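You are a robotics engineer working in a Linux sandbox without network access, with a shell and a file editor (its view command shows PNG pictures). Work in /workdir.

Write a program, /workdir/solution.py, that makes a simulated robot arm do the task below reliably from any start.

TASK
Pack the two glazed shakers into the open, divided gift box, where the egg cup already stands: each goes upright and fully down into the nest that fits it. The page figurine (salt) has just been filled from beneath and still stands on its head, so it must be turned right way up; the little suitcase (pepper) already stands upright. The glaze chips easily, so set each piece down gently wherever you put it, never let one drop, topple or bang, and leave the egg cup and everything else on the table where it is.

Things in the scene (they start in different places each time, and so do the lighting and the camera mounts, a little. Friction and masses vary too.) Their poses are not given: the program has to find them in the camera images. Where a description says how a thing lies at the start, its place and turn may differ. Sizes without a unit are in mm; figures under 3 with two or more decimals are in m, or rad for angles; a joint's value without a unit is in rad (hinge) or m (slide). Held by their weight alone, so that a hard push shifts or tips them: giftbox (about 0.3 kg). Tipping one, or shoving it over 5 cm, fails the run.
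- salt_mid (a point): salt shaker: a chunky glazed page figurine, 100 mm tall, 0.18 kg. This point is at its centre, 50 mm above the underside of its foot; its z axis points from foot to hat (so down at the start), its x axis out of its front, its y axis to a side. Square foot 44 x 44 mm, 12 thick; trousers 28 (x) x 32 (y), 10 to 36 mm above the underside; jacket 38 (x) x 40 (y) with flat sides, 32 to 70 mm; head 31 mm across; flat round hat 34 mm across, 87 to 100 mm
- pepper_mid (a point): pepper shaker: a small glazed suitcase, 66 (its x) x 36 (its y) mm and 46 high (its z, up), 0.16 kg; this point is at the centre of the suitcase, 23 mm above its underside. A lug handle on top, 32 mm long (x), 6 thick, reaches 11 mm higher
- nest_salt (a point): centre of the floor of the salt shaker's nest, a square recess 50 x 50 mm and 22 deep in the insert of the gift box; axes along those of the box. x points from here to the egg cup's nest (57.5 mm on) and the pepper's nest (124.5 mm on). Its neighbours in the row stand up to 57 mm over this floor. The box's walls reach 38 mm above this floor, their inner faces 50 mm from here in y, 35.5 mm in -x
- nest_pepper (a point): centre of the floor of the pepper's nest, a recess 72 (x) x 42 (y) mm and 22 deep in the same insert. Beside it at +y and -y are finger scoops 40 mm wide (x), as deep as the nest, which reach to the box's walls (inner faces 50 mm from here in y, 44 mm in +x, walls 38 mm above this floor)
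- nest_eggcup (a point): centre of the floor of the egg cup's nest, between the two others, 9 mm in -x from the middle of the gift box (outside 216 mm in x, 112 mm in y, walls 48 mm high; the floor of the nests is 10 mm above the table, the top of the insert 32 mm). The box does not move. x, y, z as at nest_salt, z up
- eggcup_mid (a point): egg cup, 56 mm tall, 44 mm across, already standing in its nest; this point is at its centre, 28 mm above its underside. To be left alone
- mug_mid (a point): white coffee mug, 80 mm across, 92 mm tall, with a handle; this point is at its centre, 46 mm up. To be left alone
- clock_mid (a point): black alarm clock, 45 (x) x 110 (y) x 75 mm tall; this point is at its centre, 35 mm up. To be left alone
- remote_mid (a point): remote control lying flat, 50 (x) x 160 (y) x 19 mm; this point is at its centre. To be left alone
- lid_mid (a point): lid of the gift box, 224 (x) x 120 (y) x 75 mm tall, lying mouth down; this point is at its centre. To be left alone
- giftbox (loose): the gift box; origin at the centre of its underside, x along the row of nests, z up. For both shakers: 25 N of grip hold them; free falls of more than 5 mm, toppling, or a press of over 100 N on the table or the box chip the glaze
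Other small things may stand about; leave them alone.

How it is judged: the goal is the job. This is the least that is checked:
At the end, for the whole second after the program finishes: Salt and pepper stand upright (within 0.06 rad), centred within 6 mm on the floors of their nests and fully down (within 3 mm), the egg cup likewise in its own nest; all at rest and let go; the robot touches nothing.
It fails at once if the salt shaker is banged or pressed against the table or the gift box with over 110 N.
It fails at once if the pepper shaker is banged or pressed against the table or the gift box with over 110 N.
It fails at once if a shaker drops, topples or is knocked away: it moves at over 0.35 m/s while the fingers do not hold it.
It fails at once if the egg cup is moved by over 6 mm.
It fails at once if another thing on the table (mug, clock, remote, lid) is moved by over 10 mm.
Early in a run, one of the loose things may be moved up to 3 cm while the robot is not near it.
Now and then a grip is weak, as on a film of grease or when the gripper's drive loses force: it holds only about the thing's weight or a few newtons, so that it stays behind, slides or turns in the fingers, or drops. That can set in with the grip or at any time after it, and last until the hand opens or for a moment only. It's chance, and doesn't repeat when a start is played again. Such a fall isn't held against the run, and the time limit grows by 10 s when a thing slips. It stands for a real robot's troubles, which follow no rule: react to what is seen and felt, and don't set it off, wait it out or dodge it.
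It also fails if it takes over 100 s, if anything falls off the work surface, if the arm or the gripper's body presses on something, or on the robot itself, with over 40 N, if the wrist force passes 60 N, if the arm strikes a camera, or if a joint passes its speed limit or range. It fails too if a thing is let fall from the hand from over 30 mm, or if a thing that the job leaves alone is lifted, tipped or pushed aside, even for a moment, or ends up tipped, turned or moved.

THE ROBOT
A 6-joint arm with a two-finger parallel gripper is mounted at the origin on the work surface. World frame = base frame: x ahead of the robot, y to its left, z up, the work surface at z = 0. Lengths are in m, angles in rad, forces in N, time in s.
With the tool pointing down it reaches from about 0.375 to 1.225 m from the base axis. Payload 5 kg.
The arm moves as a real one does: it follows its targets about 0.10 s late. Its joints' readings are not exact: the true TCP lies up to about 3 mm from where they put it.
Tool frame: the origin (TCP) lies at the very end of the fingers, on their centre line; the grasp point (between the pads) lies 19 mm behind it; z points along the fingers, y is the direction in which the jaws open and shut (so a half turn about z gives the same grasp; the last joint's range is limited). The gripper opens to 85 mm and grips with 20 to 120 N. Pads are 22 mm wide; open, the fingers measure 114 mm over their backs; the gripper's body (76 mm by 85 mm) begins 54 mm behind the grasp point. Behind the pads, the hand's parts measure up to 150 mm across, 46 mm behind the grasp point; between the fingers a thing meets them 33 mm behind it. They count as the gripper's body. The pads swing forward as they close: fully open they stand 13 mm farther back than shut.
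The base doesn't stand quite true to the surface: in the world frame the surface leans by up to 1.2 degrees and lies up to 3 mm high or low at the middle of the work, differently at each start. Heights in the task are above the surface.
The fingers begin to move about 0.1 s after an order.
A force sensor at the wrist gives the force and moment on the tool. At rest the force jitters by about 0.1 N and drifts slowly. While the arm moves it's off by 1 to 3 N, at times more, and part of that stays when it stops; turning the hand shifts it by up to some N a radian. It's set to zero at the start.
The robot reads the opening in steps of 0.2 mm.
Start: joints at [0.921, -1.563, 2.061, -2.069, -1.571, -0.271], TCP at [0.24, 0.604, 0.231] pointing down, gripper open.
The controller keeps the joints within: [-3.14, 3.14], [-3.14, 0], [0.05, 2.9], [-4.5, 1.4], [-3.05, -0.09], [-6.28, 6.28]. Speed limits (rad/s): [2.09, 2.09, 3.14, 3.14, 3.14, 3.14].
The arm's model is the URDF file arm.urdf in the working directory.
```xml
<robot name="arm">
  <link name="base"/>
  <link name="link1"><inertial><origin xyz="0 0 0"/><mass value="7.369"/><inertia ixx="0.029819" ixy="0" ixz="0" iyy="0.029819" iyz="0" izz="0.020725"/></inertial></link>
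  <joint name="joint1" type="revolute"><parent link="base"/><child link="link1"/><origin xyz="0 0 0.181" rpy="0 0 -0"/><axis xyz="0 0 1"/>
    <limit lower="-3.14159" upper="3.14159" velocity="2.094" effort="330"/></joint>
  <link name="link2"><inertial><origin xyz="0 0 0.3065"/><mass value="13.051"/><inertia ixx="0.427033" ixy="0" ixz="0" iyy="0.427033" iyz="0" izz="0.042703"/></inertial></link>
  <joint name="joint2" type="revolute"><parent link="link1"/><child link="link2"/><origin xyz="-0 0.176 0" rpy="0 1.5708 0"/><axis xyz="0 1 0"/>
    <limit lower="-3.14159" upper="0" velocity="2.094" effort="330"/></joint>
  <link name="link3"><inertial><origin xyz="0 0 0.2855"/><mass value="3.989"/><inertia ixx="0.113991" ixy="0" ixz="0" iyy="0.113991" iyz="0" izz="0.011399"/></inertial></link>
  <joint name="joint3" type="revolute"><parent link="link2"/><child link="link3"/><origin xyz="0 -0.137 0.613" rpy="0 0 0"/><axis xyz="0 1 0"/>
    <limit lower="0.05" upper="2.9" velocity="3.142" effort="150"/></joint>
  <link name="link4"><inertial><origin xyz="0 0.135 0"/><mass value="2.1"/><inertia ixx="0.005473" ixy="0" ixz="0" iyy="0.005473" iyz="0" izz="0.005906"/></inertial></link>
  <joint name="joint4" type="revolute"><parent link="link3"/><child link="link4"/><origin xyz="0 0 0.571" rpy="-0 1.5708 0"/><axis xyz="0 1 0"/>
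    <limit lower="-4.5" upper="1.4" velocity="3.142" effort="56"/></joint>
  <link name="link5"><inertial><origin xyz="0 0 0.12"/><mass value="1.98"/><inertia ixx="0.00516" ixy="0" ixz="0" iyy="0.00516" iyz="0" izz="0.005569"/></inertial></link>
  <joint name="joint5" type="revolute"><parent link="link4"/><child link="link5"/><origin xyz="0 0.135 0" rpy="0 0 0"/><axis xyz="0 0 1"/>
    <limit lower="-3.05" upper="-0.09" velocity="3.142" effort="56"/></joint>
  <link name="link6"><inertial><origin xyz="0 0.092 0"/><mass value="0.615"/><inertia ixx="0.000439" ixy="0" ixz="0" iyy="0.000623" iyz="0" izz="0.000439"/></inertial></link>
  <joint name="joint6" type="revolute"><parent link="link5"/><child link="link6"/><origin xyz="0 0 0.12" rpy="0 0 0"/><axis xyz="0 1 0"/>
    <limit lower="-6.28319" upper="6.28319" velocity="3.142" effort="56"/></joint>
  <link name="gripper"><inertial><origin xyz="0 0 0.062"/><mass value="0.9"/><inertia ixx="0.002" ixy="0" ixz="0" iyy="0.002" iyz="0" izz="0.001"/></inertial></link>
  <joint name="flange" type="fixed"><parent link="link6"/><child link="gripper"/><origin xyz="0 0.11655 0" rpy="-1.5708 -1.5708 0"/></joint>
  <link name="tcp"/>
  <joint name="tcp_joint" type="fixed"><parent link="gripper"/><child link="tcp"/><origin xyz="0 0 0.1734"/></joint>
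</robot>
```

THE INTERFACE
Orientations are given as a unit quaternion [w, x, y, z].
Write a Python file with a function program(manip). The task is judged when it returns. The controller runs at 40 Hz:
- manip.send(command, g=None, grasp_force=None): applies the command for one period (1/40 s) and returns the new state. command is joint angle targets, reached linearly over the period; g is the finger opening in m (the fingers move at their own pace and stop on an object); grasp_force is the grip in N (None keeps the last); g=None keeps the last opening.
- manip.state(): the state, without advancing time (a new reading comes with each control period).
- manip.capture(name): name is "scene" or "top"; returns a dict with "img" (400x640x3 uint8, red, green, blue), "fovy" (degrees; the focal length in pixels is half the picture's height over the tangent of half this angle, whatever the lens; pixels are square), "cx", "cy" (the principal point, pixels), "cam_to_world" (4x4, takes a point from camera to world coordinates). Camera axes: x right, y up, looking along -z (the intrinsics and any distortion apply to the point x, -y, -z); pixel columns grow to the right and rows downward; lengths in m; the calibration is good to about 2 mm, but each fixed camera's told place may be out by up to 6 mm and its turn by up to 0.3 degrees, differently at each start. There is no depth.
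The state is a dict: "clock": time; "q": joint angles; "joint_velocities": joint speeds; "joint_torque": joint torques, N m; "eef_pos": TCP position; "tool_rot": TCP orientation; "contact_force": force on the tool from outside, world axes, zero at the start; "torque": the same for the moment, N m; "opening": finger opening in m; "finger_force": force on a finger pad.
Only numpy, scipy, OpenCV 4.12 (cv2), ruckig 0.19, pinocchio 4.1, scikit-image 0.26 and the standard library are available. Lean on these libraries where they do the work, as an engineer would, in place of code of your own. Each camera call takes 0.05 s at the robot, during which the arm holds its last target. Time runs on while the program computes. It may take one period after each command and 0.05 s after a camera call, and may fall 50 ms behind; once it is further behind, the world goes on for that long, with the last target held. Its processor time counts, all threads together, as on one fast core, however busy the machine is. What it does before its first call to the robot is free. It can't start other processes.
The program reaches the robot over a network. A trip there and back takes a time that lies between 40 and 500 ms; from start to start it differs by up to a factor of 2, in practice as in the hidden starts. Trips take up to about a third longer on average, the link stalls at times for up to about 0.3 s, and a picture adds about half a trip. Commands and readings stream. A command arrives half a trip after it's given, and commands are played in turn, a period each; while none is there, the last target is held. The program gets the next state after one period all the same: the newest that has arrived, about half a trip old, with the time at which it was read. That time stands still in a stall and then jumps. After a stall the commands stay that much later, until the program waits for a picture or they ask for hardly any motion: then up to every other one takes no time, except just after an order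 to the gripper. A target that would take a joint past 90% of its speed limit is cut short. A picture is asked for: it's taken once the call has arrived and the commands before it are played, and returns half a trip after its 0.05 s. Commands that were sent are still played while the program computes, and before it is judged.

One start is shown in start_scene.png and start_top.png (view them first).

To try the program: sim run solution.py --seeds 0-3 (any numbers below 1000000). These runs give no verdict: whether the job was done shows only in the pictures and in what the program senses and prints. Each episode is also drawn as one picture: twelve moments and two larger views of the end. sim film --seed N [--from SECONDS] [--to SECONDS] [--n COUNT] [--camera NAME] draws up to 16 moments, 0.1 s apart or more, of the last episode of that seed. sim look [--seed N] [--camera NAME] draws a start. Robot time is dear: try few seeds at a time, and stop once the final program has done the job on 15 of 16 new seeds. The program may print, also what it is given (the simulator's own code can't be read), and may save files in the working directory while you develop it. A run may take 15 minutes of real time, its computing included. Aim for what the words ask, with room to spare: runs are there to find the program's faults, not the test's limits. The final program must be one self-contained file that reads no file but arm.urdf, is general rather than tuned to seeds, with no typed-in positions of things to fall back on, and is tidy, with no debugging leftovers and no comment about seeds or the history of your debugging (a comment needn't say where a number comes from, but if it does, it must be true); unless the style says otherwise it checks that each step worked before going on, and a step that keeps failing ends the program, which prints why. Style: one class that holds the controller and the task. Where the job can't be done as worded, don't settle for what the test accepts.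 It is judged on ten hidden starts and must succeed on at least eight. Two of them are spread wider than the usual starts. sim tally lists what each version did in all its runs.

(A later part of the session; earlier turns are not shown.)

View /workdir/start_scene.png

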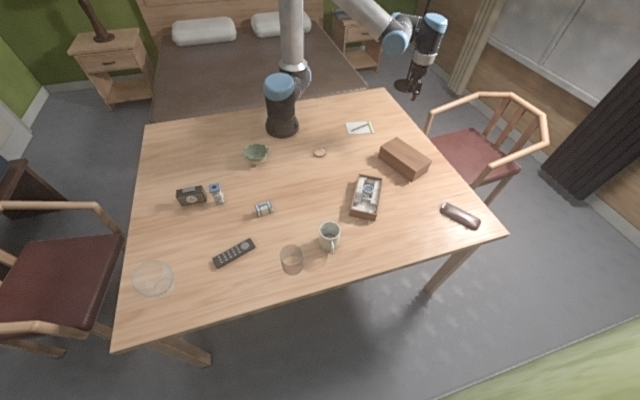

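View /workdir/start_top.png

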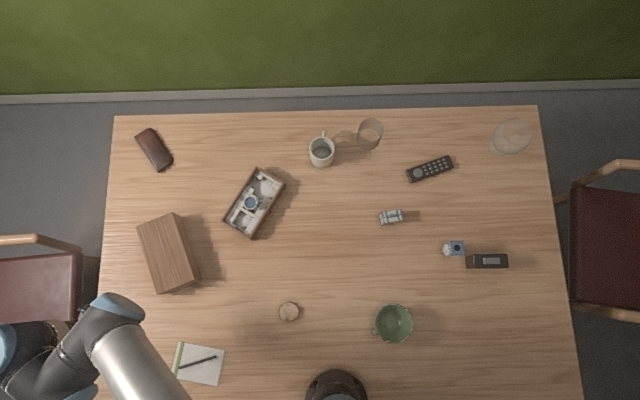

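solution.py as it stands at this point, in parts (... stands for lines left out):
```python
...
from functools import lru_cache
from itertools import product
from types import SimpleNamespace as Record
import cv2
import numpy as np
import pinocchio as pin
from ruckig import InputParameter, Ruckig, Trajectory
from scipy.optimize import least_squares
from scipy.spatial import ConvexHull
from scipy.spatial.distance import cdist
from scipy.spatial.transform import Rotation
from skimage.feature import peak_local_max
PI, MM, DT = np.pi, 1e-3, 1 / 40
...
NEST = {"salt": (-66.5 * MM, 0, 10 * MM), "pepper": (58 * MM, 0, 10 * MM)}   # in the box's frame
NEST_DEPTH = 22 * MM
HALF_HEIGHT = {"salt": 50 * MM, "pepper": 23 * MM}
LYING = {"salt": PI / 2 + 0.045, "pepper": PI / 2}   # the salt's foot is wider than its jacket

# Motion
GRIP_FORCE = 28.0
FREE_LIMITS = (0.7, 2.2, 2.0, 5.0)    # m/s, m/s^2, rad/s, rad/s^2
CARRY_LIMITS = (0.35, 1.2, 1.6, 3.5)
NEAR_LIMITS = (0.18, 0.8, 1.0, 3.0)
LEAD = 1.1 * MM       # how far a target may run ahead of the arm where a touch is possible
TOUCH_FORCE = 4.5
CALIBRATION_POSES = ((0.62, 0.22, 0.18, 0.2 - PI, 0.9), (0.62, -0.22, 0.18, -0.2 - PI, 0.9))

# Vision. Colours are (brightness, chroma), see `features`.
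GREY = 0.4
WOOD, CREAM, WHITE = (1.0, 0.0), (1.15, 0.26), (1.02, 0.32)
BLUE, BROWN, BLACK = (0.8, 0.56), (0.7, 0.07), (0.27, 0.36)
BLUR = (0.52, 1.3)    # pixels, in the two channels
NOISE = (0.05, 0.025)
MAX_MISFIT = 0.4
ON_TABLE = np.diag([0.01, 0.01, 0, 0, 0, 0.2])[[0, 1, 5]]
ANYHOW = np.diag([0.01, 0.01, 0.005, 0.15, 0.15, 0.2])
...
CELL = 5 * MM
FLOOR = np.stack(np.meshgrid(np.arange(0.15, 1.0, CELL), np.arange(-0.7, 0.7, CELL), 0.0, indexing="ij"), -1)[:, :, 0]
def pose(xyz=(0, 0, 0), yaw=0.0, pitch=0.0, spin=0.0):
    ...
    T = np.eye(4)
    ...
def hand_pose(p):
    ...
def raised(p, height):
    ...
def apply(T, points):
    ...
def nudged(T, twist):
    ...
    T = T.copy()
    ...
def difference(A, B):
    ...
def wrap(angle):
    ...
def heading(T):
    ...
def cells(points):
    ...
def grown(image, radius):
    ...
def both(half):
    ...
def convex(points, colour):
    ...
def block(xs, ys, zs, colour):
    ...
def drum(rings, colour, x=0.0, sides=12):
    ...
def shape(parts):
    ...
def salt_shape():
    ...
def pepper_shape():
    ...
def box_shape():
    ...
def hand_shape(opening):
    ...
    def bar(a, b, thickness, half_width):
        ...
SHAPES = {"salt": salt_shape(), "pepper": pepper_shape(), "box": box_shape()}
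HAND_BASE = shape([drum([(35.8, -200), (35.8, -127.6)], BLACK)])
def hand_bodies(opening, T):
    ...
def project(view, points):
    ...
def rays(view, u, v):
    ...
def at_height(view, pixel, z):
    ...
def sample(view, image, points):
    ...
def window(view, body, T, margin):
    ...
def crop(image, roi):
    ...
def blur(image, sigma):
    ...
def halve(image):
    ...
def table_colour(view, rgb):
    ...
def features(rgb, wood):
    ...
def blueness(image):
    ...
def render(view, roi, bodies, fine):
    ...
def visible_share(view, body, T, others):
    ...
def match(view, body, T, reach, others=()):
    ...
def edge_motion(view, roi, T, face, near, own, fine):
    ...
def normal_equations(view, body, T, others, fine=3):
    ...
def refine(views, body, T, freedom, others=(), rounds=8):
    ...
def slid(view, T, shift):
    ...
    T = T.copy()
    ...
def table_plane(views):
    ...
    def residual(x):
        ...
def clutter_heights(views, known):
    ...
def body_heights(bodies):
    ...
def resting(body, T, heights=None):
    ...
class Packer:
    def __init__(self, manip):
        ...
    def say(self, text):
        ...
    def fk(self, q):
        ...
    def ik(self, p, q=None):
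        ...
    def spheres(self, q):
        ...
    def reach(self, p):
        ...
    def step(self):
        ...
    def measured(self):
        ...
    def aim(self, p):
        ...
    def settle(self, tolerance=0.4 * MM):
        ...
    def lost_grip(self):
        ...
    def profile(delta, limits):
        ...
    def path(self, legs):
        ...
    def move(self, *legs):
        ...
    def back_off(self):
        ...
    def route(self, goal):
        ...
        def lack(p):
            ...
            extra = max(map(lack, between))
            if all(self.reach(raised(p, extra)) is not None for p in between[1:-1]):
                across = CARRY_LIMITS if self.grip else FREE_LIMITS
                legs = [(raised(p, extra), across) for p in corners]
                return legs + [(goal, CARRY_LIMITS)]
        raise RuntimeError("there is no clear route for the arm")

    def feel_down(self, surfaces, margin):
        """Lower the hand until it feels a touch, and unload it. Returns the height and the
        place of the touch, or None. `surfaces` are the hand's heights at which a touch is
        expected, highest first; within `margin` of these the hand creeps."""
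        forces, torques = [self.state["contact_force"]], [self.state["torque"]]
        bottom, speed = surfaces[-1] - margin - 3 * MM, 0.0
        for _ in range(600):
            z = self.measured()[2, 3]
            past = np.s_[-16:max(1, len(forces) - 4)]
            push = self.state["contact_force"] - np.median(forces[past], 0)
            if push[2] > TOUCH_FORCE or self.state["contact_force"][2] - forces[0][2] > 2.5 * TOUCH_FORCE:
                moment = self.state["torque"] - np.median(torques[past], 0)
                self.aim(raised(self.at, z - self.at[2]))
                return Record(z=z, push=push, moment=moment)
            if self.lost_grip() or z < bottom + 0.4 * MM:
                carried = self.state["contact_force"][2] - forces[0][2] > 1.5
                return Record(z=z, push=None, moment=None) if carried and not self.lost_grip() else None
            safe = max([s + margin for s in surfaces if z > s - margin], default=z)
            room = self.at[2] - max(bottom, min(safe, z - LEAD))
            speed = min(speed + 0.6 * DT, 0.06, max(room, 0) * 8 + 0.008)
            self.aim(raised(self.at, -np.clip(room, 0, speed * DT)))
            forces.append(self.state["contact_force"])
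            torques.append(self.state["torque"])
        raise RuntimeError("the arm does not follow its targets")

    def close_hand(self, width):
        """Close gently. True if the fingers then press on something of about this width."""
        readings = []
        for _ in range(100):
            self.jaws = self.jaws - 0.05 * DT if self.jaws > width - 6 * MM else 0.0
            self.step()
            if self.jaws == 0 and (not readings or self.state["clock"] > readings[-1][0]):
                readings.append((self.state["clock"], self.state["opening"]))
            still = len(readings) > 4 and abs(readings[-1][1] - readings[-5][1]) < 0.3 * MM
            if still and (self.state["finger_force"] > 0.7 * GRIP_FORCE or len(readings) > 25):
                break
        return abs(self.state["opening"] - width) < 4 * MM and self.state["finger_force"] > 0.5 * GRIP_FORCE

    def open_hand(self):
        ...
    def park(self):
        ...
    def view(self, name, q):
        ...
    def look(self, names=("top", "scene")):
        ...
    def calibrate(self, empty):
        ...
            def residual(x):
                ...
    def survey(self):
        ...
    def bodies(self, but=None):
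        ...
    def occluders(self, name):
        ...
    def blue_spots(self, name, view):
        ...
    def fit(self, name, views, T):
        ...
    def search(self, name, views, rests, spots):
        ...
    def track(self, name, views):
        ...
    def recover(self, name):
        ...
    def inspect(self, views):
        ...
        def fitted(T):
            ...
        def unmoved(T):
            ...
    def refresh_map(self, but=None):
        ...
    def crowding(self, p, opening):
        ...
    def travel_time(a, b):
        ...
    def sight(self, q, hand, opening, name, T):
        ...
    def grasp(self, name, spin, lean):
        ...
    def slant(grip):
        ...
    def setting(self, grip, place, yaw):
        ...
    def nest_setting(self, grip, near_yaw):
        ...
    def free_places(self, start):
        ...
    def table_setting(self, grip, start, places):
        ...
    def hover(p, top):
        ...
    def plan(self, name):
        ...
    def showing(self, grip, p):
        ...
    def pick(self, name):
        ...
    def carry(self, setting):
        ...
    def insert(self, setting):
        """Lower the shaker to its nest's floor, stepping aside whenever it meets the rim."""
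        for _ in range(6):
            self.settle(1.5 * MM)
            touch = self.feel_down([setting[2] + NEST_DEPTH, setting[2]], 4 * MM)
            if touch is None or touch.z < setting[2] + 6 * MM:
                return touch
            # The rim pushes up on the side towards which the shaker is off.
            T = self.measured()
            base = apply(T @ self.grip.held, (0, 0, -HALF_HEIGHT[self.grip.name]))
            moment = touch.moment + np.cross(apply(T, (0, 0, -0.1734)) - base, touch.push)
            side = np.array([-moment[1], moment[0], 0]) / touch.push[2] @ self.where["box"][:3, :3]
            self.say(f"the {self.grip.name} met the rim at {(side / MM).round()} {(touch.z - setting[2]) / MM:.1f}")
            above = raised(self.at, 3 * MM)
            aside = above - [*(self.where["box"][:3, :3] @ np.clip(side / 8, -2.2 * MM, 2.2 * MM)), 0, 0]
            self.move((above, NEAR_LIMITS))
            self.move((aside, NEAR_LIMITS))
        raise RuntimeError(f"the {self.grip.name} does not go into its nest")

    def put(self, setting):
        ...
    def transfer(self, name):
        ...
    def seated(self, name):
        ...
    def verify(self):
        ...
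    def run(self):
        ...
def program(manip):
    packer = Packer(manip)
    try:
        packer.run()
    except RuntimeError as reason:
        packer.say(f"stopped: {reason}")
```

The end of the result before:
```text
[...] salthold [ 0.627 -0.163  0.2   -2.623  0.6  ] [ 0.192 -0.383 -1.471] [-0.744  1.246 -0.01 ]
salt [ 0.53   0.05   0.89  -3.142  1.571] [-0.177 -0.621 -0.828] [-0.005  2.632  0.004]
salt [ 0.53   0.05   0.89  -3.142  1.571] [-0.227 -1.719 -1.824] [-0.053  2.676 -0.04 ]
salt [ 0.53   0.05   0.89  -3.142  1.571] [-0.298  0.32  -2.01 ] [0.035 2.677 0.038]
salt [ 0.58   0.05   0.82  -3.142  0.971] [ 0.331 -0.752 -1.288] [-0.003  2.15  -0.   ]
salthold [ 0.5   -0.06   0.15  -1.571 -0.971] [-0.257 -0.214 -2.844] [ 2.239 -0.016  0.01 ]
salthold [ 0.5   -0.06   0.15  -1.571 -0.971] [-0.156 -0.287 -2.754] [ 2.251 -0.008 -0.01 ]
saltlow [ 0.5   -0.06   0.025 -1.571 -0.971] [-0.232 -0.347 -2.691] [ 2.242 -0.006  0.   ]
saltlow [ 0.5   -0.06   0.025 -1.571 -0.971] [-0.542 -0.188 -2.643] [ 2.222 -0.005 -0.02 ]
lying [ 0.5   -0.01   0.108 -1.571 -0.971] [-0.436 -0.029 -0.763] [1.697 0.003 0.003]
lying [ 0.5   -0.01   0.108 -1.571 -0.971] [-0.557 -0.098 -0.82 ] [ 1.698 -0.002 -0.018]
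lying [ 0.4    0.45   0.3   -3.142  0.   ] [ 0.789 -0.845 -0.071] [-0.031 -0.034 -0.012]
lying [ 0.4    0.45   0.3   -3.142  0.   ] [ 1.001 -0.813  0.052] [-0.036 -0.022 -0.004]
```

```bash
cd /workdir; python3 - <<'E'
s=open('solution.py').read()
a=s.index("    def feel_down");b=s.index("    def close_hand")
s=s[:a]+'''    def wrench(self):
        return np.r_[self.state["contact_force"], self.state["torque"]]

    def feel_down(self, surfaces, margin):
        """Lower the hand until it feels a touch, and unload it. Returns the hand's height and the
        mean wrench of the touch, or None. `surfaces` are the hand's heights at which a touch is
        expected, highest first; within `margin` of these the hand creeps."""
        history, bottom, speed = [self.wrench()], surfaces[-1] - margin - 3 * MM, 0.0
        for _ in range(600):
            z, rest = self.measured()[2, 3], np.median(history[-20:-4] or history[:1], 0)
            jump, total = self.wrench()[2] - rest[2], self.wrench()[2] - history[0][2]
            # A weak grip yields before the force gets high; the shaker's weight is then taken off the hand.
            if jump > TOUCH_FORCE or total > 2.5 * TOUCH_FORCE or (z < bottom + 0.4 * MM and total > 1.5):
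                felt = []
                for _ in range(9):
                    felt.append(self.wrench() - rest)
                    self.aim(raised(self.at, z - self.at[2]))
                return Record(z=z, wrench=np.mean(felt, 0))
            if self.lost_grip() or z < bottom + 0.4 * MM:
                return None
            safe = max([s + margin for s in surfaces if z > s - margin], default=z)
            room = max(0, self.at[2] - max(bottom, min(safe, z - LEAD)))
            speed = min(speed + 0.6 * DT, 0.08, 8 * room + 0.008)
            self.aim(raised(self.at, -min(room, speed * DT)))
            history.append(self.wrench())
        raise RuntimeError("the arm does not follow its targets")

'''+s[b:]
s=s.replace("""            moment = touch.moment + np.cross(apply(T, (0, 0, -0.1734)) - base, touch.push)
            side = np.array([-moment[1], moment[0], 0]) / touch.push[2] @""","""            force = touch.wrench[:3]
            moment = touch.wrench[3:] + np.cross(apply(T, WRIST_SENSOR) - base, force)
            side = np.array([-moment[1], moment[0], 0]) / max(force[2], 1) @""")
s=s.replace("TOUCH_FORCE = 4.5\n","TOUCH_FORCE = 4.5\nWRIST_SENSOR = (0, 0, -0.29)   # the point about which it gives the moment, in the tool frame\n")
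open('solution.py','w').write(s)
E
cat > dev/tail.py <<'E'


def program(manip):
    import pickle, time, traceback
    log, shots, cpu = [], [], {}
    class Tap:
        def state(s): return manip.state()
        def send(s, q, g=None, f=None):
            st = manip.send(q, g, f); log.append(dict(st, cmd=np.array(q), g=g)); return st
        def capture(s, n):
            c = manip.capture(n); p = packer
            shots.append(dict(c, cam=n, state=manip.state(), where=dict(p.where), grip=p.grip and Record(**vars(p.grip)), at=p.at.copy(), packed=set(p.packed))); return c
    packer = globals().get('Dev', Packer)(Tap())
    try:
        packer.run()
    except RuntimeError as reason:
        packer.say(f"stopped: {reason}")
    except Exception:
        print(traceback.format_exc()[-1500:])
    finally:
        key = '%05d' % (abs(shots[0]['cam_to_world'][:3].sum()) * 1e7 % 1e5)
        print('log', key)
        pickle.dump(dict(log=log, shots=shots, table=packer.table, cameras={k: c.T for k, c in packer.cameras.items()}, where=packer.where, clutter=packer.clutter, extra=getattr(packer, 'extra', None)), open(f'/workdir/data/r{key}.pkl', 'wb'))
E
cat > dev/go.sh <<'E'
cd /workdir; cat solution.py $2 dev/tail.py > dev/logged.py; sim run dev/logged.py --seeds $1
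E
bash dev/go.sh 0
```

```text
seed 0: ran (79.5 s, 2.74 s of it while the program computed)
  peaks (forces smoothed over 0.04 s; joint_speed as a share of its limit): {'wrist_N': 19.67, 'joint_speed': 0.73}
  printed:
      4.0 s  box found at [0.645 0.096 0.   ], misfit 0.23
      4.0 s  salt found at [ 0.607 -0.179  0.05 ], misfit 0.11
      4.0 s  pepper found at [ 0.495 -0.323  0.023], misfit 0.10
      6.9 s  track 0.0009 0.029 pick [ 0.615 -0.175  0.084 -2.635  0.7  ] set [ 0.553 -0.081  0.013 -2.111 -0.826]
     11.4 s  in hand [0.0036 0.0051] misfit 0.18 shares [0.41 0.89]
     12.2 s  touch 21.2
     12.6 s  the salt is set down on the table
     14.8 s  track 0.0084 0.074 pick [ 0.537 -0.106  0.015 -2.111  0.85 ] set [ 0.594  0.129  0.056 -0.583 -0.766]
     14.8 s  the salt has moved by 8 mm
     15.9 s  track 0.0001 0.001 pick [ 0.538 -0.098  0.015 -2.186  0.85 ] set [ 0.594  0.129  0.056 -0.583 -0.766]
     20.2 s  in hand [0.0051 0.0144] misfit 0.17 shares [0.83 0.89]
     20.2 s  the salt has slipped in the fingers
     21.9 s  in hand [0.0008 0.0097] misfit 0.17 shares [0.82 0.86]
     24.1 s  touch 2.8
     24.8 s  the salt is set down on the table
     26.8 s  track 0.0010 0.108 pick [ 0.51  -0.02   0.054 -1.183  0.   ] set [ 0.59   0.132  0.064 -0.583  0.   ]
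     30.9 s  in hand [0.0023 0.0122] misfit 0.20 shares [0.   0.76]
     34.1 s  the salt met the rim at [18.  5.  0.] 22.0
     37.6 s  touch 0.4
     38.1 s  the salt is in its nest
     40.7 s  track 0.0019 0.026 pick [ 0.495 -0.323  0.027 -2.719  0.   ] set [ 0.694  0.064  0.037 -3.725  0.   ]
     44.7 s  in hand [0.0021 0.05  ] misfit 0.17 shares [0.   0.83]
     49.7 s  touch 0.0
     50.1 s  the pepper is in its nest
     52.8 s  salt offset [5.4 5.6 2.1] 0.182
     52.8 s  the salt does not sit in its nest
     52.8 s  pepper offset [1.8 1.  0.7] 0.060
     54.9 s  track 0.0044 0.142 pick [ 0.597  0.134  0.066 -3.841  0.   ] set [ 0.59   0.132  0.064 -3.725 -0.1  ]
     58.8 s  in hand [0.0059 0.1608] misfit 0.30 shares [0.   0.97]
     58.8 s  the salt has slipped in the fingers
     60.5 s  in hand [0.0015 0.0256] misfit 0.24 shares [0.   0.97]
     62.0 s  touch 7.1
     62.4 s  the salt is set down on the table
     63.8 s  track 0.0017 0.061 pick [ 0.69   0.27   0.054 -3.725  0.   ] set [ 0.59   0.132  0.064 -3.725 -0.   ]
     67.4 s  in hand [0.0026 0.0103] misfit 0.27 shares [0. 1.]
     70.3 s  the salt met the rim at [ 18. -16.   0.] 21.8
     71.7 s  the salt met the rim at [13. 27.  0.] 21.7
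     73.2 s  the salt met the rim at [-26.   5.   0.] 21.5
     74.8 s  the salt met the rim at [ -9. -37.   0.] 21.0
     76.2 s  the salt met the rim at [ 31. -12.   0.] 21.6
     77.6 s  the salt met the rim at [ 5. 23.  0.] 21.9
     78.1 s  stopped: the salt does not go into its nest
    log 34237
seed 0 drawn, picture: /workdir/pics/film_5_0.png
1 run
```

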